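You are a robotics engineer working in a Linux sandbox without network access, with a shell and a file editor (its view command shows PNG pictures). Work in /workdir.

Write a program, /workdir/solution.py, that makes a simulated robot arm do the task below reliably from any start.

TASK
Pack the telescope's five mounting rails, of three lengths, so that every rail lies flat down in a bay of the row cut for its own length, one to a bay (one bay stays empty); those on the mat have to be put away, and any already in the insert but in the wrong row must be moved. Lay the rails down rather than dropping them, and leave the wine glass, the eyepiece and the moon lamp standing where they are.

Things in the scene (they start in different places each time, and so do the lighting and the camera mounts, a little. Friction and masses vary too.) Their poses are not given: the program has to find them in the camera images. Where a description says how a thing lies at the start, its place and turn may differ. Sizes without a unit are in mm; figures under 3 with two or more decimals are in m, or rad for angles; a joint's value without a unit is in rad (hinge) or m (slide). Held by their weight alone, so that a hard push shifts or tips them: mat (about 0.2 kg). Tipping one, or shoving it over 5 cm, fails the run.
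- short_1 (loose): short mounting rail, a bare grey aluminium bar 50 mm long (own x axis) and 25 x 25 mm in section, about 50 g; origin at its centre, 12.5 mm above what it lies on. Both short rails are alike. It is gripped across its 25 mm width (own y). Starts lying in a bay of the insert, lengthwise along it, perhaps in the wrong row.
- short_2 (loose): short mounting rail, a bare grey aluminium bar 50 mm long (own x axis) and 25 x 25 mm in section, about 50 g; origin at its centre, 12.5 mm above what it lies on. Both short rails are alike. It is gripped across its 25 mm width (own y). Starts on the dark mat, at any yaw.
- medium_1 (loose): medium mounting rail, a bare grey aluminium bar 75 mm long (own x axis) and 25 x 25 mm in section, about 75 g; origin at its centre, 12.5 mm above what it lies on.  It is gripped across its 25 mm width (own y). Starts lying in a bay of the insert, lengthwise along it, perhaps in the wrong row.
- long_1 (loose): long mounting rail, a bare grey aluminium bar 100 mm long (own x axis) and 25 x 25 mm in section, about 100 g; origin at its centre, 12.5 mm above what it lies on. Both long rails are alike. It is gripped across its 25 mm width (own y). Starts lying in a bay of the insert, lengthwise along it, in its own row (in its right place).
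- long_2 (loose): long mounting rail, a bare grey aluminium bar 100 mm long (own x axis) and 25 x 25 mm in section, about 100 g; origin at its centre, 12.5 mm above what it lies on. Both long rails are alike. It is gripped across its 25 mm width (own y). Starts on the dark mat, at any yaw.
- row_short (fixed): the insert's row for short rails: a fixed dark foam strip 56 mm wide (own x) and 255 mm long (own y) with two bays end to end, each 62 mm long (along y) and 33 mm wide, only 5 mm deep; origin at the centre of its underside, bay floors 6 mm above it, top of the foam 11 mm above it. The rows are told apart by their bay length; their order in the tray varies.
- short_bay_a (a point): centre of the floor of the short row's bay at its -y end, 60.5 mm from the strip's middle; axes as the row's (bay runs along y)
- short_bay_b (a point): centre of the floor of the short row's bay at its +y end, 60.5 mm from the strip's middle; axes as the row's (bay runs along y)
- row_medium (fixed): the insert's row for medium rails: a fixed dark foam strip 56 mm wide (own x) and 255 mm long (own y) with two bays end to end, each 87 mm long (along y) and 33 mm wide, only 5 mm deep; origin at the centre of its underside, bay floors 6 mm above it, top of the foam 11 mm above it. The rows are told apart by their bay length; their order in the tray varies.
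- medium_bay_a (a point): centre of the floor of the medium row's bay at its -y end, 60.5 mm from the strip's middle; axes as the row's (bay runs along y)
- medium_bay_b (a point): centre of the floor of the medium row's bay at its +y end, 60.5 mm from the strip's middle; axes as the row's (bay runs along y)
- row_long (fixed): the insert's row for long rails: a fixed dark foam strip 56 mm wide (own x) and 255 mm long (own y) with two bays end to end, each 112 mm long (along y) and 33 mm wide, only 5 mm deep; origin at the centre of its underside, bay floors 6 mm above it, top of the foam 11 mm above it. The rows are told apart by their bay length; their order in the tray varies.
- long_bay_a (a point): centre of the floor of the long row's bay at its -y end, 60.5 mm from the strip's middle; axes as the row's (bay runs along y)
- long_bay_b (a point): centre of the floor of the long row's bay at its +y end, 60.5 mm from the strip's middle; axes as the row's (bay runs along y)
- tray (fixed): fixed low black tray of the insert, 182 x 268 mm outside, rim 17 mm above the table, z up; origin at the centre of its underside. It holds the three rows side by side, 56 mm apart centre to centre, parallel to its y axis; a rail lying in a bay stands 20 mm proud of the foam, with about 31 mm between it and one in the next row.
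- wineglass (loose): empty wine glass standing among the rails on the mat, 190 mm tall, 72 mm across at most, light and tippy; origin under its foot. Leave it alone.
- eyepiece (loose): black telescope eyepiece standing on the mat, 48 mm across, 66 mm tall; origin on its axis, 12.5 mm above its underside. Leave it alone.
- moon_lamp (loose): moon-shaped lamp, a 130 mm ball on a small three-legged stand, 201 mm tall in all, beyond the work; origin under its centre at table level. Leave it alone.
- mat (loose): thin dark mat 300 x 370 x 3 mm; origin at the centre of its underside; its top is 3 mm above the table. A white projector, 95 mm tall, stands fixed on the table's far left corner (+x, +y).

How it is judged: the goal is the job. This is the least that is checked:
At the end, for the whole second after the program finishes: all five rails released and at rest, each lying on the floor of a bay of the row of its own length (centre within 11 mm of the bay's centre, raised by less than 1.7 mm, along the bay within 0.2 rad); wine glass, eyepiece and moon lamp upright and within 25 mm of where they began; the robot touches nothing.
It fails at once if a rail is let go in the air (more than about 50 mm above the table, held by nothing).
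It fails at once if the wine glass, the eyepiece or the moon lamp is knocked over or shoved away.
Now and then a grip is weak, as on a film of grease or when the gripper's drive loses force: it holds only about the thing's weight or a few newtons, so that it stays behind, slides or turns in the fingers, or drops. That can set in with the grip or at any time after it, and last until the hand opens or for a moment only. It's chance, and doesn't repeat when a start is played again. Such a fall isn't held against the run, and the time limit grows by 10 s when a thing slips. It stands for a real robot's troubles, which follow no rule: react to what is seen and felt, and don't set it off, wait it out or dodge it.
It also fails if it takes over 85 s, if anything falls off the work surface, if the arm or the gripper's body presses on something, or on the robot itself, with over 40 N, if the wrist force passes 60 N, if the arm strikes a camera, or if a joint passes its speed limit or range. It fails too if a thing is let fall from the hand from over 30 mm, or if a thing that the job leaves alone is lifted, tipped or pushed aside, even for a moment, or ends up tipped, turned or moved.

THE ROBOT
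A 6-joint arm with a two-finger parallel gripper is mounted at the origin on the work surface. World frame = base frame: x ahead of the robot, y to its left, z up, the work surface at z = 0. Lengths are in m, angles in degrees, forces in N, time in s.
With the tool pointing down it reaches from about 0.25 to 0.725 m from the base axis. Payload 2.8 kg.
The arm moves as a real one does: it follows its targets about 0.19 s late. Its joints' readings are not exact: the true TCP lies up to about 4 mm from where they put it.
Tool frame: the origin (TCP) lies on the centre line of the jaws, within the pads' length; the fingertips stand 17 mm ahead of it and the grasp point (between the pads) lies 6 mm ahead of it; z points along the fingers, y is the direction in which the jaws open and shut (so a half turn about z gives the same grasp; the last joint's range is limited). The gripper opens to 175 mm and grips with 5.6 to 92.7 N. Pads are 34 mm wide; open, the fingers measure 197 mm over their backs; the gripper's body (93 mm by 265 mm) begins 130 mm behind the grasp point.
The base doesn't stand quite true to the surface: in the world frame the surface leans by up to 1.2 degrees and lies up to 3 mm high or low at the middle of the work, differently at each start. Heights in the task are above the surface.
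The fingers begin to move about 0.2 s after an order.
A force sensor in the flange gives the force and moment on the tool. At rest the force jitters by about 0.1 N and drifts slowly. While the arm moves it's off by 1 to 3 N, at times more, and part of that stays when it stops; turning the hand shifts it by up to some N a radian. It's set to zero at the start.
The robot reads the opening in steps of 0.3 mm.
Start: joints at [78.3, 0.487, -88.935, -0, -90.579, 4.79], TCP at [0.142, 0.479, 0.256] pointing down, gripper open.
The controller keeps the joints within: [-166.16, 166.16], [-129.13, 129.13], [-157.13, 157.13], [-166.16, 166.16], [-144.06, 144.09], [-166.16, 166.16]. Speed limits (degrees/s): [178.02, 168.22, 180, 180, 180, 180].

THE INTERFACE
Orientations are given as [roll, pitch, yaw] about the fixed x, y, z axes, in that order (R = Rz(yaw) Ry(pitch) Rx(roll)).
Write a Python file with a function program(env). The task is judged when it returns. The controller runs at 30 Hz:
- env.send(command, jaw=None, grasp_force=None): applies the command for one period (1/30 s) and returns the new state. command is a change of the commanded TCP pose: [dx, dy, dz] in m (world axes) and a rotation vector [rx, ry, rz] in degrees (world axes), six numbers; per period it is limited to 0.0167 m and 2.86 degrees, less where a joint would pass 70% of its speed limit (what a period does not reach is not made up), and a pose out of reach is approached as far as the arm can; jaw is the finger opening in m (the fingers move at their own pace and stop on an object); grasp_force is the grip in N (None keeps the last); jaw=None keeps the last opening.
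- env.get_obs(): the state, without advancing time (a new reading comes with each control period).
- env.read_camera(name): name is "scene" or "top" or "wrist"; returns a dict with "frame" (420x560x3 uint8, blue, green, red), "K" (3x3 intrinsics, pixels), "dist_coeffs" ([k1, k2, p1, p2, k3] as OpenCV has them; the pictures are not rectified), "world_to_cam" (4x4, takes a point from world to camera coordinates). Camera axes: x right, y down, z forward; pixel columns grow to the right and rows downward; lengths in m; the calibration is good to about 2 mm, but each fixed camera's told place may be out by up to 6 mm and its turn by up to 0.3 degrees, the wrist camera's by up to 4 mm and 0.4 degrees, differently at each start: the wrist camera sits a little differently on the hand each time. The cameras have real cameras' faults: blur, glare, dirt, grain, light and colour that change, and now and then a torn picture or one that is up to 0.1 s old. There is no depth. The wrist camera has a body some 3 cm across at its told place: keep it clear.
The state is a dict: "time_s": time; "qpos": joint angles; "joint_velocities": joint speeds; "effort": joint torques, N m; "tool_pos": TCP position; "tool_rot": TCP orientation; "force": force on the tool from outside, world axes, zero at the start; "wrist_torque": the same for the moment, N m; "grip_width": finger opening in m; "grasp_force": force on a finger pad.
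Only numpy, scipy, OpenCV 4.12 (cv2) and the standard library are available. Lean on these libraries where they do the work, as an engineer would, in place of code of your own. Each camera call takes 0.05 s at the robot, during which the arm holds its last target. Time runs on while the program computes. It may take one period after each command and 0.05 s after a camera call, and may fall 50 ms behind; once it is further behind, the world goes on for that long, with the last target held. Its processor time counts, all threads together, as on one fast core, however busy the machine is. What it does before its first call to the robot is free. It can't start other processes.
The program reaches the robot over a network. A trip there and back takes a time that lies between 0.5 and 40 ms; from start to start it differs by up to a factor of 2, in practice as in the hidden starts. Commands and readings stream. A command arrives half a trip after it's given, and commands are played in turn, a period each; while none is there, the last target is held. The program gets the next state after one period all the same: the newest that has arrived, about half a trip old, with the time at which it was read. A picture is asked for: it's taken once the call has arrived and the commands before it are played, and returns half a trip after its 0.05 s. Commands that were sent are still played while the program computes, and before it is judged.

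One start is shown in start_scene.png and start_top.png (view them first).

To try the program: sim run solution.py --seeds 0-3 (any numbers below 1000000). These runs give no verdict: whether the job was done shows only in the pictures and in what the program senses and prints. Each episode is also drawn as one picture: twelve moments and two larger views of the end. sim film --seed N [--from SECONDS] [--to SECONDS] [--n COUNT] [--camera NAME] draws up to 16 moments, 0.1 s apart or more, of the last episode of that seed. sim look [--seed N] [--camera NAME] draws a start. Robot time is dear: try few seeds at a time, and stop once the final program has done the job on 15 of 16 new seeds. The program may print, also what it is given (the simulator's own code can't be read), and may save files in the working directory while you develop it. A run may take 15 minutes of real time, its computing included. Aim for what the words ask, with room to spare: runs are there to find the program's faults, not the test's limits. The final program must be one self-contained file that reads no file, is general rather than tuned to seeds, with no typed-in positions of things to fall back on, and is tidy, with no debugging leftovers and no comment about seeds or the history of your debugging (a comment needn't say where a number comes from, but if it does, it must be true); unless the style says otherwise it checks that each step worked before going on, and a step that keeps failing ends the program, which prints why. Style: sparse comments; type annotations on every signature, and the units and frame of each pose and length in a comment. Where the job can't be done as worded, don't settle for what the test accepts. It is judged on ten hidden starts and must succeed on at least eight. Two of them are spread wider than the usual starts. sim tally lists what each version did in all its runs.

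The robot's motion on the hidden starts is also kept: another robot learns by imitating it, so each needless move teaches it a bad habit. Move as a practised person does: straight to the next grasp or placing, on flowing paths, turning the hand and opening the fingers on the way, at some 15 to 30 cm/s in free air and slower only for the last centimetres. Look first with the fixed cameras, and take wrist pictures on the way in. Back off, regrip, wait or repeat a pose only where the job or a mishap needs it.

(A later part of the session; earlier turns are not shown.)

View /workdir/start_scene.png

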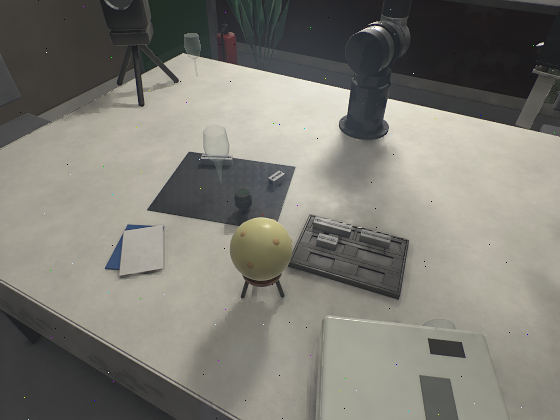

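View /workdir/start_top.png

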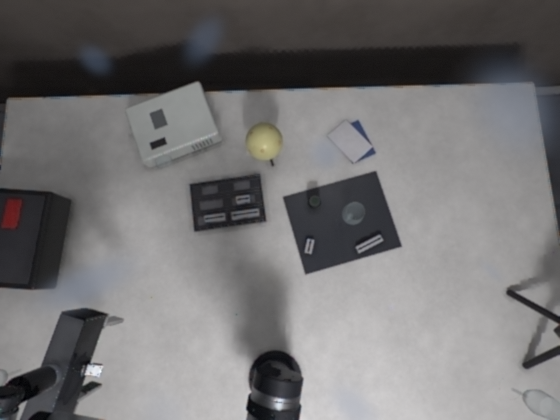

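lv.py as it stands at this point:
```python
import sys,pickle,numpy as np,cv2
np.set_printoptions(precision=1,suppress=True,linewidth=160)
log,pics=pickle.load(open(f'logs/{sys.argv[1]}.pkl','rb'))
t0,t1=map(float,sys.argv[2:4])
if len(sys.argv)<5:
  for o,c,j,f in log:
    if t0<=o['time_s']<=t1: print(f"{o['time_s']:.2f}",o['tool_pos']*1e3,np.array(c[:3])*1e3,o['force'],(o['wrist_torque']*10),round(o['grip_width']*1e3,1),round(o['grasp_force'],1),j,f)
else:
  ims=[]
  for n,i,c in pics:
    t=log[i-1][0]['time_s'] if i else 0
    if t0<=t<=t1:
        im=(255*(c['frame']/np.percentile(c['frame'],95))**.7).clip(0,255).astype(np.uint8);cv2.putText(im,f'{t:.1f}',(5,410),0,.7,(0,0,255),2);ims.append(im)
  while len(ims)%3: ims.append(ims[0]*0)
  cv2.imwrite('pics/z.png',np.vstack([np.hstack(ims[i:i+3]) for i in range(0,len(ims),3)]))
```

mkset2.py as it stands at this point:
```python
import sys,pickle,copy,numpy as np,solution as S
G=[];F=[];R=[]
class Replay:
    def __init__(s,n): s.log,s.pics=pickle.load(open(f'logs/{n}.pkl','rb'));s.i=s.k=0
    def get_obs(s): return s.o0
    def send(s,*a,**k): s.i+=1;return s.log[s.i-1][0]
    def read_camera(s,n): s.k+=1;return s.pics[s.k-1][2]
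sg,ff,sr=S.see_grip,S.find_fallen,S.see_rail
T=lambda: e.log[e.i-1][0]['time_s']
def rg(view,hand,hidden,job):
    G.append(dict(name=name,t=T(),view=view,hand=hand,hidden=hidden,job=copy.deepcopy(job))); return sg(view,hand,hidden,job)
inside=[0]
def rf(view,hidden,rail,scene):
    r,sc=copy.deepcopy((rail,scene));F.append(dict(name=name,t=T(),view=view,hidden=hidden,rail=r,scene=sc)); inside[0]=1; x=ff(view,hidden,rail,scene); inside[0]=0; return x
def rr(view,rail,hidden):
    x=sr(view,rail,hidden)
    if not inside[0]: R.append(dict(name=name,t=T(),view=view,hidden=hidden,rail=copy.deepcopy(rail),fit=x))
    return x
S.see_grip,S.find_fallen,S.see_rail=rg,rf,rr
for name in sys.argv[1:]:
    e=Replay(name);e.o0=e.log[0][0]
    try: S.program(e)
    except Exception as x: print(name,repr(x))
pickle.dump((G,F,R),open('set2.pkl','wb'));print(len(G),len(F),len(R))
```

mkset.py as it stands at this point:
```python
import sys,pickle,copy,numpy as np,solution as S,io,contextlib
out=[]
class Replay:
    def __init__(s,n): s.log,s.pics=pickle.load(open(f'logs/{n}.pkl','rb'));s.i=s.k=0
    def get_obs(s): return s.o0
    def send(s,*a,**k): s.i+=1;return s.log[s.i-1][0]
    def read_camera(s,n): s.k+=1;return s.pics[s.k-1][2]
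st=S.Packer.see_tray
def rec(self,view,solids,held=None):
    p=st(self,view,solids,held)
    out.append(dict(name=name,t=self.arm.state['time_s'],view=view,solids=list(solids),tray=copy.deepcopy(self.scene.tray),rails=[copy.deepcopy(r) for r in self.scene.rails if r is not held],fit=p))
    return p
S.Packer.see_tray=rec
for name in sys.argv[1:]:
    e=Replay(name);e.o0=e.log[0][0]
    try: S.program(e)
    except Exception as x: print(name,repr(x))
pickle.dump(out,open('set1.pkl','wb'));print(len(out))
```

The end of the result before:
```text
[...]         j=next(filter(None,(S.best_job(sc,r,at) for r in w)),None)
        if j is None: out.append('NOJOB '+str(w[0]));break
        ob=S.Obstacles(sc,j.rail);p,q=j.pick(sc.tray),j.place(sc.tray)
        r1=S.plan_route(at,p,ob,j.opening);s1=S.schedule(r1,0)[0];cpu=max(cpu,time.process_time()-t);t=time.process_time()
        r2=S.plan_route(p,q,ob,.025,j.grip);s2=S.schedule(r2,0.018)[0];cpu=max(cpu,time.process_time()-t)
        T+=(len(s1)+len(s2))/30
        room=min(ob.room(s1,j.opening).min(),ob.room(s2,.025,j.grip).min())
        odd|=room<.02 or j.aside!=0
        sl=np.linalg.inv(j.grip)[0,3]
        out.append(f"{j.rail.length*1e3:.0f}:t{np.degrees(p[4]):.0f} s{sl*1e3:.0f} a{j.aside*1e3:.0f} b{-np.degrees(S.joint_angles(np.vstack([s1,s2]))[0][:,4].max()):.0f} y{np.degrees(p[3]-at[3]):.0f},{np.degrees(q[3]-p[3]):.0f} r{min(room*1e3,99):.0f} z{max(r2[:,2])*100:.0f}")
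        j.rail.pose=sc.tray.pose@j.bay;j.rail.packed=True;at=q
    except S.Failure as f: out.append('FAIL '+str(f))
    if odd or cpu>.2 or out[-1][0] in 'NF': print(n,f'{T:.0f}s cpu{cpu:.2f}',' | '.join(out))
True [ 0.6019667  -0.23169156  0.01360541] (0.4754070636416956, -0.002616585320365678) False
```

```bash
cd /workdir && export OMP_NUM_THREADS=1 OPENBLAS_NUM_THREADS=1; python3 t4.py; cat solution.py tail.py > dbg.py; sim run dbg.py --seeds 106,116,136 2>&1 | cut -c1-170
```

```text
ik err 0.39795272574772866
s3 20s cpu0.33 50:t-0 s0 a0 b66 y2,0 r69 z12 | 100:t-0 s0 a0 b66 y-8,8 r29 z12 | 50:t-38 s12 a0 b18 y-105,-75 r18 z13
s4 23s cpu0.37 50:t22 s0 a0 b88 y1,1 r42 z13 | 50:t0 s0 a0 b64 y-0,0 r36 z12 | 100:t30 s-19 a0 b67 y-142,142 r15 z22
s7 20s cpu0.31 50:t-0 s0 a0 b65 y26,-0 r99 z12 | 50:t12 s0 a0 b67 y-64,64 r33 z12 | 100:t22 s-0 a30 b42 y61,-61 r21 z12
s102 29s cpu0.20 75:t-0 s0 a0 b65 y10,-0 r99 z12 | 50:t-0 s0 a0 b65 y-1,1 r99 z12 | 100:t-30 s-37 a0 b57 y-37,37 r27 z13 | 50:t-0 s0 a0 b57 y14,-14 r28 z21
s110 24s cpu0.20 50:t-0 s0 a0 b67 y16,1 r99 z12 | 100:t12 s0 a0 b69 y-55,55 r29 z12 | 50:t30 s-0 a0 b67 y-148,-32 r27 z13
106 21s cpu0.23 50:t-0 s0 a0 b68 y17,-0 r99 z12 | 100:t-12 s-0 a30 b57 y-100,-80 r28 z12 | 50:t-30 s0 a0 b57 y2,-2 r31 z13
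116 25s cpu0.25 50:t-0 s0 a0 b67 y33,1 r99 z12 | 100:t-30 s37 a0 b28 y-111,-69 r23 z13 | 50:t-45 s0 a0 b26 y76,-76 r26 z22
117 29s cpu0.27 75:t-0 s0 a0 b66 y12,-0 r99 z12 | 50:t-0 s0 a0 b65 y0,0 r99 z12 | 100:t30 s-37 a0 b65 y-83,83 r23 z13 | 50:t0 s-0 a0 b65 y-143,-37 r27 z12
122 25s cpu0.22 50:t-0 s0 a0 b70 y8,-0 r99 z12 | 100:t-45 s0 a0 b17 y-149,149 r25 z13 | 50:t-0 s0 a0 b54 y-6,6 r39 z12
136 31s cpu0.38 50:t-0 s0 a0 b67 y13,0 r83 z12 | 75:t-0 s0 a0 b70 y-0,0 r83 z12 | 100:t-45 s-0 a0 b69 y-9,9 r26 z17 | 50:t12 s6 a30 b67 y-144,-36 r24 z12
138 30s cpu0.31 75:t-0 s0 a0 b66 y32,1 r99 z12 | 50:t-0 s0 a0 b66 y0,0 r85 z12 | 50:t22 s-0 a0 b68 y-142,-38 r21 z12 | 100:t12 s-0 a0 b72 y8,-8 r35 z17
140 29s cpu0.25 75:t22 s0 a0 b86 y7,0 r34 z13 | 50:t-0 s0 a0 b66 y0,0 r40 z12 | 50:t-0 s0 a0 b66 y-92,-88 r50 z12 | 100:t30 s-0 a0 b68 y-21,201 r26 z17
146 23s cpu0.28 50:t-0 s0 a0 b70 y11,0 r99 z12 | 100:t12 s0 a0 b73 y-52,52 r33 z12 | 50:t12 s-0 a-30 b62 y-126,-54 r28 z12
seed 106: ran (30.86 s, 0.73 s of it while the program computed)
  peaks (forces smoothed over 0.04 s; joint_speed as a share of its limit): {'wrist_N': 15.19, 'joint_speed': 0.42}
  printed:
    log ec920
    0.0 rows [0.75, 0.91] [1. 3.]
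    0.0 job 50 mm rail [572.  210.7  37.5  88.4  -0. ] [629.5 210.1  37.5  88.4  -0. ]
    3.0    rail [568.4 214.6  20.9  88.5  -0. ] 1.0
    3.2    rail [568.6 214.5  18.2  89.1  -0. ] 1.0
    5.4    grip 1.0 [-1.6  0.   1.2] [-0.1  0.8]
    5.4    tray [624.8 156.7   1.7  -1.2  -0. ] 0.8 z 114
    5.7    grip 1.0 [-1.5 -0.   1.3] [-0.   0.6]
    5.7    tray [624.9 156.6   2.   -1.1  -0. ] 0.77 z 84
    7.0 touch Outcome.TOUCHED -1.6 [0.1 0.1]
    7.2 job 100 mm rail [705.8 -99.6  37.4 -11.3 -12. ] [570.  218.1  42.7 -91.1 -12. ]
    7.9    tray [625.  156.5   3.2  -1.1  -0. ] 0.79 z 63
    7.9    rail [626.1 216.7  21.4  88.8  -0. ] 1.0
    7.9 check -3.9 [-0.1 60.2 18.2]
    9.9    rail [ 704.6 -125.1   13.   -11.5   -0. ] 1.0
    10.2    rail [ 704.6 -125.3   14.2  -11.3   -0. ] 1.0
    the 100 mm rail slipped out of the fingers
    12.3    rail None 0.06
    12.3    rail None 0.0
    12.3    rail None 0.0
    12.3    rail None 0.1
    12.3    rail None 0.0
    12.3    rail None 0.75
    12.3    rail None 0.7
    12.3    rail None 0.49
    12.3    rail None 0.74
    12.3    rail None 0.28
    12.3    rail None 0.27
    12.3    rail None 0.22
    12.3    rail None 0.2
    12.3    rail None 0.0
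    12.3    rail None 0.0
    12.3    rail None 0.7
    12.3    rail None 0.49
    12.3    rail None 0.5
    12.3    rail None 0.43
    14.5    rail None 0.43
    14.5    rail [707.5 -96.   13.2 168.7   0. ] 0.79
    14.5    rail None 0.49
    14.5    rail None 0.05
    14.5 found [707.5 -96.   13.2] [168.7   0. ] True
    14.5    rail None 0.0
    14.5    rail None 0.76
    14.5    rail None 0.0
    14.5    rail None 0.0
    14.5 job 100 mm rail [707.4 -96.   35.3 -11.3 -12. ] [570.  218.1  42.7 -91.1 -12. ]
    15.4    rail [707.8 -96.3  12.4 168.8  -0. ] 0.82
    15.7    rail [707.7 -96.6  14.2 168.8  -0. ] 0.81
    19.0    grip 1.0 [0.5 0.1 0.1] [-0. -2.]
    19.0    tray [625.7 158.7   2.   -1.5   0. ] 0.6 z 116
    19.3    grip 1.0 [0.5 0.1 0.2] [-0.  -1.9]
    19.3    tray [625.8 158.4   2.2  -1.5  -0. ] 0.6 z 91
    20.3 touch Outcome.TOUCHED 2.8 [-0.1  0.5]
    20.6 job 50 mm rail [ 509.7 -256.    39.4  -89.3  -30. ] [624.3  97.9  46.  -91.5 -30. ]
    21.2    tray [625.7 158.3   3.1  -1.2  -0. ] 0.6 z 71
    21.2    rail [571.3 221.   23.1  88.5   0. ] 0.99
    21.2 check -3.4 [-55.7  61.6  20. ]
    23.2    rail [ 510.7 -260.6   10.5   90.4   -0. ] 0.95
    23.4    rail [ 510.4 -260.2   10.3   90.8   -0. ] 1.0
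    26.5    grip 1.0 [-0.2  0.1 -1.3] [ 0. -2.]
    26.5    tray [625.5 156.6   1.7  -1.3  -0. ] 0.75 z 113
    26.8    grip 1.0 [-0.3  0.1 -1.1] [-0.  -1.4]
    26.8    tray [625.7 155.9   1.6  -1.4  -0. ] 0.88 z 90
    27.8 touch Outcome.TOUCHED 3.9 [ 0.3 -0.3]
    28.6    tray [625.6 155.8   1.3  -1.3  -0. ] 0.8 z 73
    28.6    rail [624.8  95.4  25.5  88.2   0. ] 1.0
    28.6 check -3.2 [  0.6 -60.4  24.2]
    all five rails lie in bays of their own rows
seed 116: ran (29.16 s, 0.5 s of it while the program computed)
  peaks (forces smoothed over 0.04 s; joint_speed as a share of its limit): {'wrist_N': 16.47, 'joint_speed': 0.58}
  printed:
    log b3ca9
    0.0 rows [0.69, 0.87] [0. 2.]
    0.0 job 50 mm rail [480.6 279.2  37.5 105.3  -0. ] [592.5 300.3  37.5 105.3  -0. ]
    2.6    rail [482.3 275.4  24.5 105.6   0. ] 0.86
    2.9    rail [482.9 274.8  19.6 105.8  -0. ] 1.0
    2.9    rail [482.8 274.8  19.1 105.9  -0. ] 1.0
    5.2    grip 0.97 [-0.9 -0.   1.8] [-0.   1.6]
    5.2    tray [555.2 225.6   1.9  15.5   0. ] 0.76 z 113
    5.5    grip 0.97 [-0.8 -0.   1.8] [-0.   1.3]
    5.5    tray [554.8 225.5   2.   15.5   0. ] 0.81 z 85
    6.8 touch Outcome.TOUCHED -0.6 [0.1 0.5]
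    7.0 job 100 mm rail [637.  -80.3  40.2  -5.9  22. ] [489.6 251.   44.6 -74.5  22. ]
    7.8    tray [555.3 225.5   3.1  15.7   0. ] 0.84 z 65
    7.8    rail [592.7 299.3  22.1 105.3  -0. ] 1.0
    7.8 check -3.8 [56.  60.9 19. ]
    10.1    rail [620.6 -75.3  15.6 174.4   0. ] 0.96
    10.4    rail [620.6 -75.1  16.4 174.8   0.1] 1.0
    13.8    grip 1.0 [ 0.7  0.2 -0.2] [ 0.1 -0.2]
    13.8    tray [556.1 229.5   3.2  15.5  -0. ] 0.6 z 114
    14.1    grip 1.0 [0.4 0.2 0.1] [ 0.1 -0.1]
    14.1    tray [556.5 228.7   3.8  15.6  -0. ] 0.57 z 91
    15.1 touch Outcome.TOUCHED 2.5 [0.3 0.6]
    15.4 job 50 mm rail [ 604.5 -307.6   42.5    1.1  -45. ] [626.7 185.4  48.3 -74.5 -45. ]
    16.0    tray [556.2 228.9   4.6  15.6  -0. ] 0.55 z 75
    16.0    rail [486.5 273.6  24.2 105.6   0. ] 0.89
    16.0 check -3.1 [-55.1  61.8  19.6]
    18.9    rail [ 609.9 -309.2   14.3 -178.6    0. ] 1.0
    19.2    rail [ 608.8 -309.4   15.9 -178.3   -0. ] 0.99
    24.5    grip 1.0 [ 0.5  0.1 -0. ] [ 0.1 -0.7]
    24.5    tray None 0.0 z 131
    24.8    grip 1.0 [ 0.5  0.1 -0.1] [ 0.  -0.7]
    24.8    tray None 0.0 z 95
    24.8    grip 1.0 [ 0.5  0.1 -0.1] [ 0.1 -0.8]
    24.8    tray None 0.0 z 95
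    24.8    grip 1.0 [ 0.4  0.1 -0.3] [ 0.  -0.6]
    24.8    tray [556.6 226.2   3.7  15.5  -0. ] 0.58 z 95
    24.8    grip 1.0 [ 0.3  0.1 -0.1] [ 0.  -0.4]
    24.8    tray [557.5 225.4   3.8  15.2  -0. ] 0.8 z 95
    26.1 touch Outcome.TOUCHED 1.9 [0.3 0.1]
    26.9    tray [557.7 225.4   3.5  14.9  -0. ] 0.81 z 74
    26.9    rail [628.1 180.6  21.9 105.4  -0. ] 0.97
    26.9 check -3.3 [ 56.5 -61.4  18.4]
    all five rails lie in bays of their own rows
seed 136: ran (35.98 s, 0.43 s of it while the program computed)
  peaks (forces smoothed over 0.04 s; joint_speed as a share of its limit): {'wrist_N': 15.11, 'joint_speed': 0.48}
  printed:
    log 7cc20
    0.0 rows [0.72, 0.94] [1. 1.]
    0.0 job 50 mm rail [541.1 165.4  37.5  85.8  -0. ] [598.5 162.7  37.5  85.8  -0. ]
    3.0    rail [535.2 161.9  22.1  85.4  -0. ] 1.0
    3.2    rail [535.3 161.   20.1  85.7  -0. ] 1.0
    5.4    grip 1.0 [-0.3 -0.1  0.9] [0.  0.3]
    5.4    tray [595.4 219.    0.9  -4.3  -0. ] 0.54 z 116
    5.7    grip 1.0 [-0.2 -0.1  0.9] [ 0.  -0.2]
    5.7    tray [595.2 218.7   1.3  -4.2  -0. ] 0.58 z 85
    6.9 touch Outcome.TOUCHED -0.0 [0.3 0.2]
    7.2 job 75 mm rail [654.  281.1  38.8  84.8  -0. ] [543.8 283.1  38.8  85.8  -0. ]
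    7.7    tray [595.1 217.9   1.2  -4.2  -0. ] 0.61 z 65
    7.7    rail [591.3 158.6  20.2  85.6  -0. ] 1.0
    7.7 check -3.4 [  0.5 -59.4  19.1]
    8.6    rail [654.7 279.3  19.6  85.7   0. ] 1.0
    8.8    rail [654.8 279.4  20.9  85.8  -0. ] 1.0
    11.1    grip 1.0 [-0.5 -0.1  0.5] [0.  0.9]
    11.1    tray [595.8 218.2   0.9  -4.2   0. ] 0.56 z 116
    11.4    grip 1.0 [-0.4 -0.1  0.6] [-0.   0.4]
    11.4    tray [596.2 217.9   1.6  -4.1  -0. ] 0.74 z 85
    12.6 touch Outcome.TOUCHED 0.8 [0.1 0.5]
    12.8 job 100 mm rail [ 513.5 -304.4   42.9   76.8  -38. ] [655.1 255.8  46.   85.9 -38. ]
    13.5    tray [596.2 217.8   1.8  -4.2  -0. ] 0.7 z 66
    13.5    rail [544.9 282.5  20.4  85.6  -0. ] 1.0
    13.5 check -3.8 [-55.9  60.8  18.6]
    16.1    rail [ 522.5 -284.8   11.4   77.2    0. ] 1.0
    16.4    rail [ 522.3 -285.6   12.8   77.1    0. ] 1.0
    20.4    grip 1.0 [-0.2 -0.   0.5] [0.  0.2]
    20.4    tray [596.2 221.    1.8  -4.3   0. ] 0.46 z 129
    20.7    grip 1.0 [-0.3 -0.   0.7] [0.1 0.5]
    20.7    tray [596.4 221.    1.9  -4.1   0. ] 0.46 z 93
    21.7 touch Outcome.TOUCHED 4.1 [0.4 0.8]
    22.0 job 50 mm rail [ 570.7 -428.8   35.   -58.2   12. ] [600.8 281.3  42.5 -94.1  12. ]
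    22.6    tray [601.1 220.1   1.7  -4.1  -0. ] 0.53 z 75
    22.6    rail [657.2 278.9  24.1  86.    0. ] 1.0
    22.6 check 0.3 [51.7 62.7 22.4]
    22.6    tray [600.8 219.7   1.7  -4.3   0. ] 0.6 z 75
    22.6    rail [657.2 279.5  23.4  85.9   0.1] 1.0
    22.6 check 0.4 [51.8 63.9 21.7]
    22.6    tray [595.1 221.3   1.7  -4.4  -0. ] 0.49 z 75
    22.6    rail [657.5 277.3  26.8  86.7  -0. ] 0.97
    22.6 check -1.2 [57.9 60.5 25. ]
    26.7    rail [ 570.9 -429.1   10.5  122.1    0. ] 0.89
    27.0    rail [ 570.9 -429.4   10.1  122.    -0. ] 0.96
    31.6    grip 1.0 [ 0.2  0.1 -0.1] [0.  0.2]
    31.6    tray [596.  220.7   0.7  -4.2   0. ] 0.58 z 107
    31.9    grip 1.0 [-0.6  0.1  1. ] [0.  0.9]
    31.9    tray [595.8 220.3   0.8  -4.3   0. ] 0.63 z 87
    32.9 touch Outcome.TOUCHED 3.4 [0.5 0.4]
    33.7    tray [595.5 220.4   1.   -4.3  -0. ] 0.66 z 70
    33.7    rail [601.1 282.1  21.4  85.7   0. ] 0.94
    33.7 check -3.1 [ 0.9 62.  20.4]
    all five rails lie in bays of their own rows
seed 106 drawn, picture: /workdir/pics/film_31_106.png
seed 116 drawn, picture: /workdir/pics/film_31_116.png
seed 136 drawn, picture: /workdir/pics/film_31_136.png
3 run
```

```bash
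cd /workdir && python3 lv.py ec920 10.2 12.4 | cut -c1-150; python3 lv.py ec920 9.5 16 p
```

View /workdir/pics/z.png

```text
10.22 [705.4 -96.4  83.2] [ 0.4  0.1 -2.8] [ 3.1 -0.9  0.6] [0.4 3.7 0.3] 97.9 0.0 0.098 8.0
10.32 [707.1 -97.   72.5] [ 0.3  0.1 -2.2] [ 2.7 -2.  -0.2] [0.2 3.7 0.5] 97.9 0.0 0.098 8.0
10.35 [707.3 -97.2  69.2] [ 0.2  0.  -2.1] [ 2.4 -1.9  0.1] [0.4 3.9 0.4] 97.9 0.0 0.098 8.0
10.38 [707.5 -97.3  66.5] [ 0.2  0.  -2. ] [ 2.7 -2.7  0.2] [0.4 3.9 0.5] 97.9 0.0 0.098 8.0
10.42 [707.8 -97.3  64.3] [ 0.1  0.  -1.9] [ 3.1 -2.7  0.6] [0.4 3.8 0.6] 97.9 0.0 0.098 8.0
10.45 [708.3 -97.4  62.4] [ 0.1  0.  -1.7] [ 2.8 -2.6  1.1] [0.3 3.8 0.7] 97.9 0.0 0.098 8.0
10.48 [708.7 -97.5  60.6] [ 0.1  0.  -1.6] [ 2.5 -2.   1.5] [0.2 3.7 0.6] 97.9 0.0 0.098 8.0
10.52 [709.1 -97.4  58.9] [ 0.1  0.  -1.5] [ 2.7 -2.4  1. ] [0.5 3.6 0.4] 97.9 0.0 0.098 8.0
10.55 [709.5 -97.3  57.2] [ 0.1  0.  -1.4] [ 2.7 -2.6  0.5] [0.3 3.5 0.6] 97.9 0.0 0.098 8.0
10.58 [709.7 -97.1  55.5] [ 0.   0.  -1.3] [ 2.4 -1.9  0.7] [0.5 3.7 0.6] 97.9 0.0 0.098 8.0
10.62 [709.9 -96.9  53.8] [ 0.   0.  -1.2] [ 2.8 -1.9  0.3] [0.4 3.5 0.5] 97.9 0.0 0.098 8.0
10.65 [710.  -96.7  52. ] [ 0.   0.  -1.1] [ 2.9 -1.9  0.6] [0.5 3.6 0.5] 97.9 0.0 0.098 8.0
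10.68 [710.1 -96.6  50.4] [ 0.   0.  -1.1] [ 2.6 -2.   1.1] [0.4 3.8 0.4] 97.9 0.0 0.098 8.0
10.72 [710.2 -96.4  48.8] [ 0.  0. -1.] [ 3.  -2.3  0.5] [0.4 3.7 0.3] 97.9 0.0 0.098 8.0
10.75 [710.2 -96.3  47.4] [ 0.   0.  -0.9] [ 3.  -2.6  0.2] [0.6 3.6 0.5] 97.9 0.0 0.098 8.0
10.78 [710.3 -96.2  46. ] [ 0.   0.  -0.8] [ 3.5 -2.   0.8] [0.5 3.7 0.5] 97.9 0.0 0.098 8.0
10.82 [710.3 -96.1  44.7] [ 0.   0.  -0.8] [ 2.4 -2.8  0.3] [0.4 3.6 0.6] 97.9 0.0 0.098 8.0
10.85 [710.3 -96.   43.6] [ 0.   0.  -0.7] [ 2.6 -2.9  0.7] [0.4 3.7 0.5] 97.9 0.0 0.098 8.0
10.88 [710.4 -96.   42.5] [ 0.   0.  -0.7] [ 2.8 -2.5 -0.1] [0.7 3.5 0.5] 97.9 0.0 0.098 8.0
10.92 [710.4 -95.9  41.5] [ 0.   0.  -0.7] [ 2.4 -2.8  0.8] [0.4 3.5 0.6] 97.9 0.0 0.098 8.0
10.95 [710.5 -95.9  40.6] [0. 0. 0.] [ 2.5 -3.   0.3] [0.3 3.8 0.5] 97.9 0.0 0.0 16.0
10.98 [710.5 -95.9  39.8] [0. 0. 0.] [ 2.6 -2.2  0.4] [0.3 3.6 0.4] 97.9 0.0 0.0 16.0
11.02 [710.5 -95.9  39. ] [0. 0. 0.] [ 2.7 -2.3  0.6] [0.4 3.8 0.4] 97.9 0.0 0.0 16.0
11.05 [710.5 -95.8  38.3] [0. 0. 0.] [ 2.2 -2.6  0.6] [0.4 3.8 0.5] 97.9 0.0 0.0 16.0
11.08 [710.4 -95.8  37.8] [0. 0. 0.] [ 2.1 -2.5  1.1] [0.3 3.8 0.6] 97.9 0.0 0.0 16.0
11.12 [710.4 -95.8  37.5] [0. 0. 0.] [ 2.3 -2.3  1.2] [0.4 3.8 0.6] 97.9 0.0 0.0 16.0
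11.15 [710.4 -95.8  37.2] [0. 0. 0.] [ 2.6 -2.3  0.9] [0.4 3.7 0.5] 96.0 0.0 0.0 16.0
11.18 [710.5 -95.8  37.1] [0. 0. 0.] [ 2.6 -1.9  0.9] [0.2 3.9 0.5] 90.9 0.0 0.0 16.0
11.22 [710.5 -95.9  37. ] [0. 0. 0.] [ 1.5 -6.8  1.4] [-5.6  5.3 -0.3] 84.3 0.2 0.0 16.0
11.25 [710.6 -95.9  37. ] [0. 0. 0.] [ 2.8 -1.9  0.7] [0.6 3.6 0.6] 76.6 0.0 0.0 16.0
11.28 [710.6 -95.9  37. ] [0. 0. 0.] [ 3.2 -1.9  0.8] [0.5 3.7 0.5] 68.7 0.1 0.0 16.0
11.32 [710.6 -95.9  37. ] [0. 0. 0.] [ 2.4 -2.6  1. ] [-0.4  3.9  0.4] 60.4 0.1 0.0 16.0
11.35 [710.6 -95.9  37. ] [0. 0. 0.] [ 2.5 -2.9  1.4] [-1.1  3.8  0.3] 51.8 0.1 0.0 16.0
11.38 [710.6 -95.9  37. ] [0. 0. 0.] [ 2.3 -2.7  0.9] [-0.1  3.9  0.4] 43.6 0.1 0.0 16.0
11.42 [710.6 -95.9  36.9] [0. 0. 0.] [ 2.2 -2.2  1.1] [0.6 3.5 0.3] 35.3 0.1 0.0 16.0
11.45 [710.6 -95.9  36.9] [0. 0. 0.] [ 2.4 -2.3  0.8] [-0.1  3.6  0.5] 26.7 0.1 0.0 16.0
11.48 [710.6 -95.9  36.9] [0. 0. 0.] [ 2.3 -2.4  1.9] [0.7 3.6 0.7] 24.8 16.0 0.0 16.0
11.52 [710.6 -95.9  36.9] [-0.   0.   0.9] [ 2.4 -2.5  2. ] [0.4 3.5 0.4] 24.8 16.0 0.0 16.0
11.55 [710.6 -95.9  36.9] [-0.   0.   0.9] [ 2.4 -2.3  1.9] [0.3 3.8 0.5] 24.8 16.0 0.0 16.0
11.58 [710.6 -95.9  36.9] [-0.1  0.   1.6] [ 2.4 -2.3  1.9] [0.4 3.6 0.5] 24.8 16.0 0.0 16.0
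11.62 [710.6 -95.9  36.9] [-0.1  0.   1.9] [ 2.2 -2.5  2. ] [0.2 3.6 0.5] 24.8 16.0 0.0 16.0
11.65 [710.6 -95.9  36.9] [-0.2  0.   2.3] [ 2.5 -2.2  1.7] [0.4 3.6 0.4] 24.8 16.0 0.0 16.0
11.68 [710.6 -95.9  36.9] [-0.2  0.   2.7] [ 3.1 -2.2  1.1] [0.8 3.3 0.8] 24.8 8.4 0.0 16.0
11.72 [710.5 -95.9  36.9] [-0.3  0.1  3.2] [ 4.1 -2.5  0.1] [0.4 2.  0.6] 24.8 6.3 0.0 16.0
11.75 [709.8 -95.9  37. ] [-0.4  0.1  3.7] [ 3.6 -2.3 -1. ] [0.6 3.4 0.4] 24.8 5.9 0.0 16.0
11.78 [708.8 -95.8  37.7] [-0.5  0.1  4.4] [ 2.6 -1.9 -1.5] [0.7 3.9 0.5] 24.8 5.9 0.0 16.0
11.82 [707.9 -95.8  39.1] [-0.6  0.1  5.2] [ 2.5 -2.6 -0.2] [0.7 4.5 0.5] 24.8 5.9 0.0 16.0
11.85 [707.3 -95.8  41.5] [-0.8  0.2  6.1] [ 2.1 -2.4 -1.4] [0.5 4.3 0.6] 24.8 5.8 0.0 16.0
11.88 [707.1 -95.8  44.9] [-0.9  0.2  6.9] [ 2.4 -1.8 -1.4] [0.  4.1 0.4] 24.8 5.7 0.0 16.0
11.92 [707.  -95.8  49. ] [-1.   0.2  7.3] [ 2.6 -2.8 -0.2] [-2.3  4.  -0.1] 19.4 0.8 0.0 16.0
11.95 [707.  -95.7  54. ] [0. 0. 0.] [ 3.  -2.3 -0.6] [0.6 3.6 0.6] 9.5 0.0 0.038 16.0
11.98 [706.8 -95.6  59.6] [0. 0. 0.] [ 2.2 -1.4 -0. ] [0.7 3.6 0.4] 4.8 0.0 0.038 16.0
12.02 [706.8 -95.5  65.5] [0. 0. 0.] [ 1.6 -1.   0.9] [0.4 3.7 0.5] 2.2 0.0 0.038 16.0
12.05 [707.  -95.5  71. ] [0. 0. 0.] [ 1.5 -2.7  1.9] [0.3 3.5 0.5] 1.3 0.0 0.038 16.0
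12.08 [707.3 -95.4  75.7] [0. 0. 0.] [ 2.1 -1.9  2. ] [0.3 3.1 0.3] 0.6 0.0 0.038 16.0
12.12 [707.5 -95.4  79.2] [0. 0. 0.] [ 2.7 -2.   3.1] [0.4 3.  0.6] 0.3 0.0 0.038 16.0
12.15 [707.4 -95.3  81.5] [0. 0. 0.] [ 2.7 -1.8  2.4] [0.3 3.3 0.5] 2.2 0.0 0.038 16.0
12.18 [707.1 -95.3  82.8] [0. 0. 0.] [ 2.5 -1.6  1.9] [0.5 3.3 0.8] 7.3 0.0 0.038 16.0
12.22 [706.6 -95.3  83.3] [0. 0. 0.] [ 2.2 -2.1  1.6] [0.4 3.5 0.6] 14.3 0.0 0.038 16.0
12.25 [706.1 -95.3  83.3] [0. 0. 0.] [ 2.3 -2.3  0.9] [0.4 3.8 0.7] 21.9 0.0 0.038 16.0
12.28 [705.7 -95.3  83.2] [0. 0. 0.] [ 2.2 -2.5  0.1] [0.6 4.  0.6] 29.6 0.0 0.038 16.0
12.32 [705.5 -95.2  83.2] [0. 0. 0.] [ 2.1 -2.   0. ] [0.5 3.5 0.6] 33.7 0.0 0.038 16.0
```

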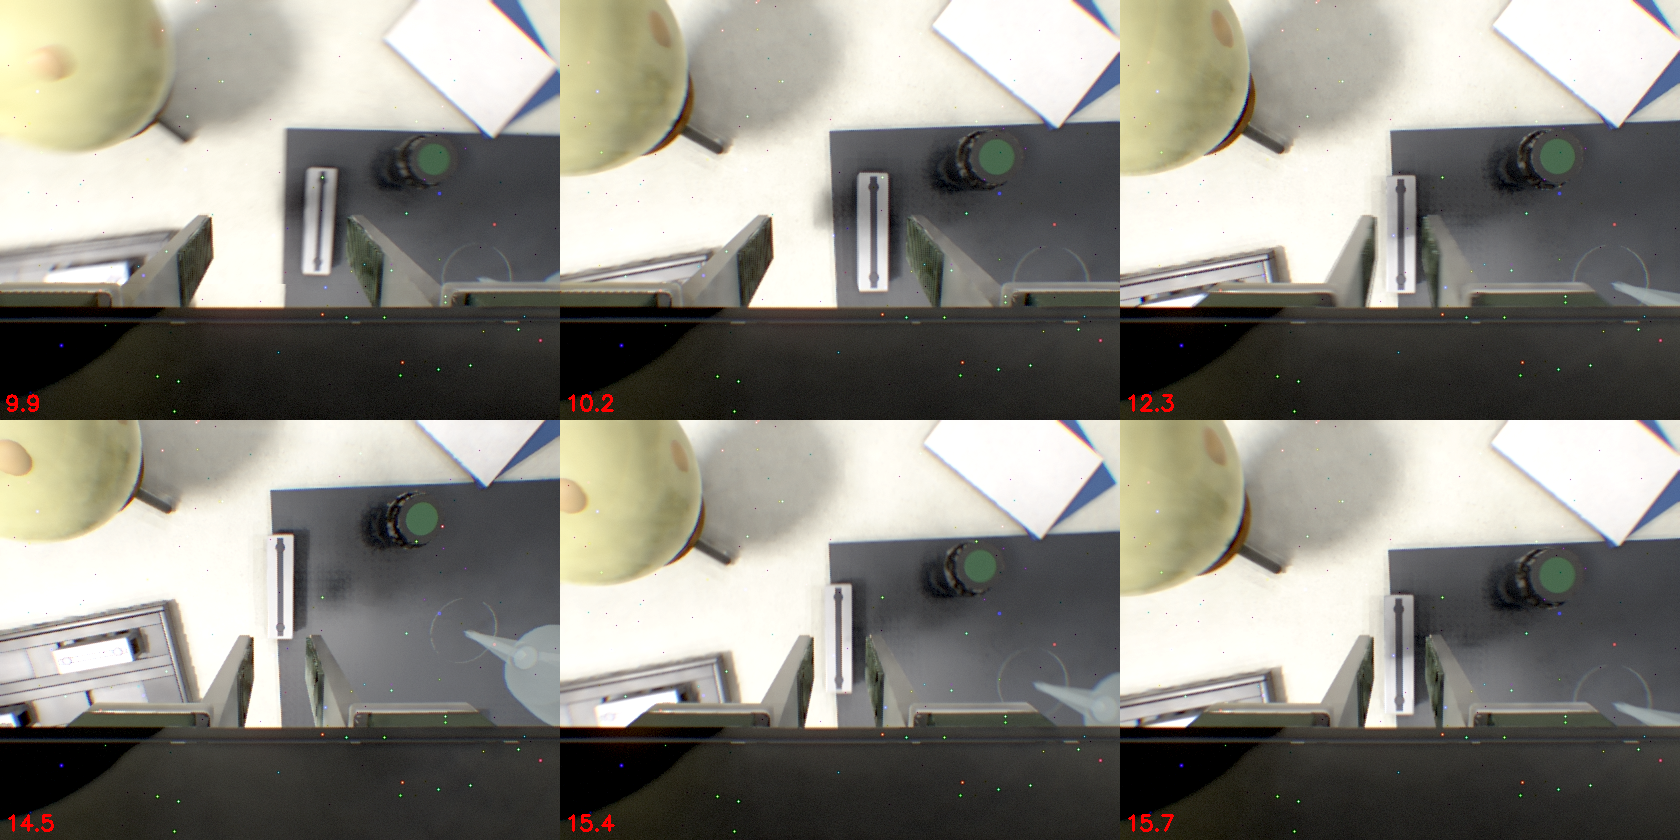

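```bash
cd /workdir && export OMP_NUM_THREADS=1 OPENBLAS_NUM_THREADS=1; cp solution.py v8.py; cp set1.pkl set1_a.pkl; cp set2.pkl set2_a.pkl; python3 mkset2.py ec920 b3ca9 7cc20; python3 mkset.py ec920 b3ca9 7cc20; cp set1.pkl set1_b.pkl; cp set2.pkl set2_b.pkl; cat t8.py t9.py
cat > t15.py <<'E'
import pickle,numpy as np,cv2,solution as S
np.set_printoptions(precision=1,suppress=True,linewidth=160)
G,F,R=pickle.load(open('set2_b.pkl','rb'))
run=S.EdgeFit.run;ims=[]
def r(self,*a):
    p,s=run(self,*a);print('  ',len(self.edges),round(s,2),np.r_[self.start[:3,3]*1e3,np.degrees(S.heading(self.start))],np.r_[p[:3,3]*1e3,np.degrees(S.heading(p))])
    if s>.6:
        v=self.view;im=cv2.resize((255*(v.colour/np.percentile(v.colour,95))**.7).clip(0,255).astype(np.uint8),None,fx=4,fy=4,interpolation=2)
        P=v.project(S.apply(p,self.edges[:,0]))[0]
        for q in P: cv2.circle(im,tuple(np.int32(q*4+1.5)),1,(0,0,255),-1)
        c=np.int32(P.mean(0)*4);im=cv2.getRectSubPix(im,(240,600),(float(c[0]),float(c[1])));cv2.putText(im,f'{s:.2f}',(2,20),0,.7,(0,255,0),2);ims.append(im)
    return p,s
S.EdgeFit.run=r
for f in F: print(f['t'],S.find_fallen(f['view'],f['hidden'],f['rail'],f['scene']))
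cv2.imwrite('pics/z.png',np.hstack(ims[:8]))
E
python3 t15.py
```

View /workdir/pics/z.png

```text
the 100 mm rail slipped out of the fingers
all five rails lie in bays of their own rows
all five rails lie in bays of their own rows
all five rails lie in bays of their own rows
23 2 39
the 100 mm rail slipped out of the fingers
all five rails lie in bays of their own rows
all five rails lie in bays of their own rows
all five rails lie in bays of their own rows
35
import pickle,numpy as np,solution as S,sys,cv2
np.set_printoptions(precision=1,suppress=True,linewidth=200)
class P: pass
T={'3a123':(578.7,130.2,5.5),'fbe5c':(461.2,282.5,2),'ad5e8':(539.9,111,2.7)}
A=pickle.load(open('set1.pkl','rb'))
F0,I0,C0=S.features,S.EdgeFit.__init__,S.contrast
for gam in(1,1.6,2.2):
 for bloom in(.01,.2,.5):
  def feat(im,px,n,st):
    S.contrast=lambda d,b:C0(255*(d/255)**(1/gam),255*(b/255)**(1/gam))
    r=F0(S.blur(np.float32(255*(v.grey/255)**gam),.6),px,n,st);S.contrast=C0;return r
  S.features=feat
  def init(s,*a,**k): I0(s,*a,**k);s.stiffness[6,6]=bloom**-2
  S.EdgeFit.__init__=init
  D={.05:[],.075:[],.1:[]};N=[];E=[];rng=np.random.default_rng(0);sup=[]
  for d in A:
    v,tr=d['view'],d['tray'];hid=v.cover(d['solids']);t0=np.array(T[d['name']])/1e3
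    tr.pose[:3,3]=t0+rng.uniform(-.003,.003,3)
    me=P();me.scene=P();me.scene.tray=tr;me.scene.rails=d['rails'];me.tray_slack=.007
    t=S.Packer.see_tray(me,v,d['solids'])
    if t is None: continue
    E.append((t[:3,3]-t0)*1e3)
    if len(sys.argv)>1 and gam==2.2 and bloom==.2: print(d['name'],round(d['t'],1),E[-1])
    for r in d['rails']:
        if tr.covers(r.pose[:3,3]):
            p,s=S.see_rail(v,r,hid)
            if p is not None:
                dz=(p[2,3]-.0185-t0[2])*1e3;D[r.length].append(dz)
                if abs(v.eye(p)[1])<.02:N.append(dz)
  E=np.array(E);print(gam,bloom,len(E),'tray',E.mean(0),E.std(0),np.abs(E).max(0),[f'{np.mean(x):.1f}+-{np.std(x):.1f}' for x in D.values()],np.array(N))
import pickle,numpy as np,solution as S,sys,cv2
class P: pass
A=pickle.load(open(sys.argv[1],'rb'));ims=[]
for k in map(int,sys.argv[2:]):
    d=A[k];v,tr=d['view'],d['tray']
    me=P();me.scene=P();me.scene.tray=tr;me.scene.rails=d['rails']
    p=S.Packer.see_tray(me,v,d['solids'])
    if p is None: p=tr.pose
    c=v.project(S.apply(p,[[0,0,0]]))[0][0];x0=int(np.clip(c[0]-130,0,300));y0=50
    im=cv2.resize((255*(v.colour/np.percentile(v.colour,90))**.6).clip(0,255).astype(np.uint8)[y0:y0+260,x0:x0+260],None,fx=3.6,fy=3.6,interpolation=cv2.INTER_CUBIC)
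    ed=S.tray_edges(tr,v.eye(p))
    for u in (v.project(S.apply(p,ed[:,0]))[0]-[x0,y0]+.5)*3.6-.5: cv2.circle(im,tuple(np.rint(u).astype(int).tolist()),1,(0,0,255),-1)
    cv2.putText(im,f"{k} {d['name']} {d['t']:.1f} {(p[:3,3]*1e3).round(1)}",(5,925),0,.7,(0,255,255),2);ims.append(im)
cv2.imwrite('pics/z.png',np.vstack([np.hstack(ims[i:i+2]) for i in range(0,len(ims),2)]))
   115 0.07 [ 654.2 -173.2   15.5   78.    -0. ] [ 662.7 -182.7   15.7   80.9   -0. ]
   76 0.06 [ 654.2 -173.2   15.5   78.    -0. ] [ 662.9 -185.    16.2   78.2    0. ]
   157 0.2 [741.5  46.8  25.5  90.   -0. ] [732.   52.1  26.   89.2   0.9]
   157 0.2 [741.5  46.8  25.5  90.   12. ] [731.9  45.8  26.2  89.7  11.6]
   147 0.22 [741.5  46.8  25.5  90.  -12. ] [732.   52.2  26.3  88.5 -11.5]
   157 0.2 [741.5  46.8  25.5  90.   24. ] [731.7  38.4  24.1  90.2  23.6]
   154 0.21 [741.5  46.8  25.5  90.  -24. ] [731.8  52.   25.9  88.  -23.4]
   157 0.2 [741.5  46.8  25.5  90.   -0. ] [731.9  52.4  25.4  89.1   0. ]
   86 0.0 [741.5  46.8  25.5  90.   -0. ] [753.3  48.9  26.8  90.2  -0. ]
   86 0.0 [741.5  46.8  25.5  90.   12. ] [729.6  39.5  24.6  90.8  10.3]
   76 0.01 [741.5  46.8  25.5  90.  -12. ] [740.4  44.7  25.2  89.7 -12.5]
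   86 0.0 [741.5  46.8  25.5  90.   24. ] [729.6  38.4  22.9  91.2  23.4]
   76 0.0 [741.5  46.8  25.5  90.  -24. ] [740.3  46.2  24.1  89.8 -23.8]
   86 0.0 [741.5  46.8  25.5  90.   -0. ] [753.4  49.4  26.   90.2  -0. ]
   157 0.2 [740.7  36.7  45.5  90.   -0. ] [732.7  41.7  46.2  89.2   0.7]
   157 0.2 [740.7  36.7  45.5  90.   12. ] [732.7  37.1  45.4  89.7  11.9]
   147 0.2 [740.7  36.7  45.5  90.  -12. ] [733.   44.8  49.2  88.5 -11. ]
   157 0.2 [740.7  36.7  45.5  90.   24. ] [732.7  40.   46.6  90.5  23.4]
   154 0.19 [740.7  36.7  45.5  90.  -24. ] [732.8  43.5  48.   88.1 -23. ]
   157 0.2 [740.7  36.7  45.5  90.   -0. ] [732.7  42.1  45.8  89.2   0. ]
   86 0.01 [740.7  36.7  45.5  90.   -0. ] [753.9  40.6  47.4  93.8   3.6]
   86 0.01 [740.7  36.7  45.5  90.   12. ] [753.2  38.8  48.1  92.3  11.4]
   76 0.0 [740.7  36.7  45.5  90.  -12. ] [739.6  33.9  42.7  89.1 -11. ]
   86 0.0 [740.7  36.7  45.5  90.   24. ] [739.9  44.2  47.9  89.1  23. ]
   76 0.01 [740.7  36.7  45.5  90.  -24. ] [739.5  32.4  42.9  89.4 -24.1]
   86 0.0 [740.7  36.7  45.5  90.   -0. ] [752.5  41.4  46.   90.9   0. ]
   125 0.1 [ 647.3 -205.6   15.5   78.    -0. ] [ 659.  -207.8   16.8   80.1    0. ]
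   86 0.1 [ 647.3 -205.6   15.5   78.    -0. ] [ 659.  -207.8   17.    80.1    0. ]
   122 0.02 [723.8 -42.8  15.5 138.   -0. ] [732.8 -32.5  16.5 137.2  -0. ]
   76 0.0 [723.8 -42.8  15.5 138.   -0. ] [723.8 -42.8  15.5 138.   -0. ]
   122 0.49 [ 833.7 -232.2   15.5   42.    -0. ] [ 828.1 -239.    13.7   39.5   -0. ]
   76 0.75 [ 833.7 -232.2   15.5   42.    -0. ] [ 828.3 -238.7   13.9   39.5   -0. ]
   122 0.44 [ 849.  -218.4   15.5   42.    -0. ] [ 840.8 -228.2   14.2   39.2   -0. ]
   76 0.7 [ 849.  -218.4   15.5   42.    -0. ] [ 840.5 -228.2   14.5   39.3   -0. ]
   122 0.34 [ 864.4 -204.5   15.5   42.    -0. ] [ 853.8 -217.    14.9   39.2   -0. ]
   76 0.49 [ 864.4 -204.5   15.5   42.    -0. ] [ 854.2 -216.5   15.1   39.3   -0. ]
   122 0.46 [ 818.4 -243.1   15.5   42.    -0. ] [ 832.7 -236.8   11.6   39.4   -0. ]
   76 0.74 [ 818.4 -243.1   15.5   42.    -0. ] [ 831.9 -236.5   12.9   39.4   -0. ]
   88 0.36 [741.5  46.8  25.5  90.   -0. ] [732.   48.7  28.4  89.1  -1.6]
   88 0.36 [741.5  46.8  25.5  90.   12. ] [731.9  46.8  25.9  89.8  12.5]
   78 0.41 [741.5  46.8  25.5  90.  -12. ] [732.1  54.1  28.4  88.5 -12.2]
   88 0.36 [741.5  46.8  25.5  90.   24. ] [732.   53.   27.3  90.2  23. ]
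   78 0.41 [741.5  46.8  25.5  90.  -24. ] [732.   52.3  28.4  87.9 -23.6]
   88 0.36 [741.5  46.8  25.5  90.   -0. ] [731.9  49.2  25.9  89.2  -0. ]
   88 0.27 [741.5  46.8  25.5  90.   -0. ] [726.   38.8  23.4  89.3   1.4]
   88 0.3 [741.5  46.8  25.5  90.   12. ] [726.1  37.7  24.8  90.1  12.2]
   78 0.31 [741.5  46.8  25.5  90.  -12. ] [726.   40.8  24.2  88.4 -11.5]
   88 0.34 [741.5  46.8  25.5  90.   24. ] [726.4  39.7  27.7  90.8  21.7]
   78 0.31 [741.5  46.8  25.5  90.  -24. ] [726.   39.9  24.3  87.6 -23.9]
   88 0.27 [741.5  46.8  25.5  90.   -0. ] [726.1  37.   24.9  89.3   0. ]
   88 0.36 [740.7  36.7  45.5  90.   -0. ] [732.9  44.2  48.5  89.    0.1]
   88 0.35 [740.7  36.7  45.5  90.   12. ] [732.6  32.2  45.4  89.6  10.3]
   78 0.4 [740.7  36.7  45.5  90.  -12. ] [733.   44.2  49.4  88.4 -12.2]
   88 0.36 [740.7  36.7  45.5  90.   24. ] [732.7  40.2  46.6  90.5  23.7]
   78 0.4 [740.7  36.7  45.5  90.  -24. ] [732.9  45.4  51.   87.9 -23.5]
   88 0.36 [740.7  36.7  45.5  90.   -0. ] [732.8  45.   46.4  89.   -0. ]
   88 0.27 [740.7  36.7  45.5  90.   -0. ] [727.1  30.6  42.5  89.2  -0.6]
   88 0.28 [740.7  36.7  45.5  90.   12. ] [727.1  28.6  42.3  90.1  12.4]
   78 0.29 [740.7  36.7  45.5  90.  -12. ] [727.1  29.9  43.9  88.4 -11.5]
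   88 0.33 [740.7  36.7  45.5  90.   24. ] [727.2  30.   44.3  90.8  22.1]
   78 0.28 [740.7  36.7  45.5  90.  -24. ] [727.2  32.7  45.1  87.5 -24. ]
   88 0.27 [740.7  36.7  45.5  90.   -0. ] [727.3  29.4  45.   89.3  -0. ]
   88 0.33 [741.5  26.8  25.5  90.   -0. ] [731.9  37.9  29.6  89.2  -0.2]
   88 0.36 [741.5  26.8  25.5  90.   12. ] [732.   39.   29.1  89.7  13.6]
   78 0.35 [741.5  26.8  25.5  90.  -12. ] [731.8  35.1  28.8  88.6 -12.4]
   88 0.36 [741.5  26.8  25.5  90.   24. ] [731.8  34.5  27.9  90.2  23.5]
   78 0.33 [741.5  26.8  25.5  90.  -24. ] [731.8  34.1  29.7  88.  -23.8]
   88 0.34 [741.5  26.8  25.5  90.   -0. ] [731.8  39.5  26.8  89.1  -0. ]
   88 0.22 [741.5  26.8  25.5  90.   -0. ] [725.9  17.   25.7  89.3  -0. ]
   88 0.2 [741.5  26.8  25.5  90.   12. ] [725.8  17.8  24.6  90.1  12.7]
   78 0.23 [741.5  26.8  25.5  90.  -12. ] [725.8  15.9  23.3  88.7 -11.7]
   88 0.24 [741.5  26.8  25.5  90.   24. ] [726.   21.   26.7  90.7  22.1]
   78 0.21 [741.5  26.8  25.5  90.  -24. ] [725.6  17.6  20.7  87.9 -23.9]
   88 0.22 [741.5  26.8  25.5  90.   -0. ] [725.9  17.1  25.6  89.3  -0. ]
   88 0.33 [740.7  18.   45.5  90.   -0. ] [732.6  29.   47.6  89.1  -0.3]
   88 0.34 [740.7  18.   45.5  90.   12. ] [732.8  28.3  50.   89.6  10.5]
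   78 0.36 [740.7  18.   45.5  90.  -12. ] [732.7  29.8  50.1  88.5 -12.5]
   88 0.36 [740.7  18.   45.5  90.   24. ] [732.6  23.5  47.9  90.3  24.9]
   78 0.33 [740.7  18.   45.5  90.  -24. ] [732.6  29.3  50.1  88.1 -23.3]
   88 0.33 [740.7  18.   45.5  90.   -0. ] [732.5  29.1  46.   89.1   0. ]
   88 0.22 [740.7  18.   45.5  90.   -0. ] [726.6  10.3  38.1  89.6   2.9]
   88 0.23 [740.7  18.   45.5  90.   12. ] [727.   10.6  44.5  90.1  11.6]
   78 0.22 [740.7  18.   45.5  90.  -12. ] [727.   12.5  43.8  88.6 -11.5]
   88 0.24 [740.7  18.   45.5  90.   24. ] [726.9   9.1  44.3  90.7  22.8]
   78 0.21 [740.7  18.   45.5  90.  -24. ] [726.9  12.8  43.6  87.7 -24. ]
   88 0.2 [740.7  18.   45.5  90.   -0. ] [727.    5.2  44.9  89.4   0. ]
   78 0.02 [722.5 -44.3  15.5 138.   -0. ] [717.4 -36.5  15.6 138.6   0. ]
   78 0.0 [722.5 -44.3  15.5 138.   -0. ] [732.4 -57.1  15.9 136.5  -0. ]
   78 0.0 [ 650.9 -170.6   15.5   84.    -0. ] [ 650.9 -170.6   15.5   84.    -0. ]
   78 0.0 [ 650.9 -170.6   15.5   84.    -0. ] [ 650.9 -170.6   15.5   84.    -0. ]
   78 0.66 [ 711.6 -121.9   15.5  168.    -0. ] [ 704.7 -112.2   13.3  168.9    0. ]
   78 0.7 [ 711.6 -121.9   15.5  168.    -0. ] [ 709.6 -106.9   16.7  168.7    0. ]
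   78 0.42 [ 737.9 -127.5   15.5  168.    -0. ] [ 729.3 -117.    14.4  168.7   -0. ]
   78 0.49 [ 737.9 -127.5   15.5  168.    -0. ] [ 742.2 -113.9   20.5  168.3    0. ]
   78 0.14 [ 775.3 -154.5   15.5   84.    -0. ] [ 759.3 -163.7   15.7   83.5   -0. ]
   78 0.5 [ 775.3 -154.5   15.5   84.    -0. ] [ 775.2 -152.5   16.1   81.    -0. ]
   88 0.2 [ 762.4 -238.4   15.5   84.    -0. ] [ 746.4 -247.2   17.7   84.1   -0. ]
   88 0.42 [ 762.4 -238.4   15.5   84.    -0. ] [ 760.9 -244.6   14.9   81.1   -0. ]
12.3167 False
   157 0.28 [618.3 -64.1  15.5 168.   -0. ] [628.9 -81.7  12.  171.2   0. ]
   86 0.43 [618.3 -64.1  15.5 168.   -0. ] [628.9 -81.6  14.2 171.3   0. ]
   154 0.79 [706.5 -95.5  15.5 168.   -0. ] [707.5 -96.   13.4 168.7   0. ]
   115 0.32 [636.9 -65.9  15.5 168.   -0. ] [646.2 -84.5  15.7 170.3  -0. ]
   76 0.5 [636.9 -65.9  15.5 168.   -0. ] [646.3 -84.5  15.9 170.5  -0. ]
   125 0.0 [ 565.2 -215.    15.5   78.    -0. ] [ 565.2 -215.    15.5   78.    -0. ]
   86 0.05 [ 565.2 -215.    15.5   78.    -0. ] [ 572.9 -214.1   15.    77.     0. ]
14.5417 True
```

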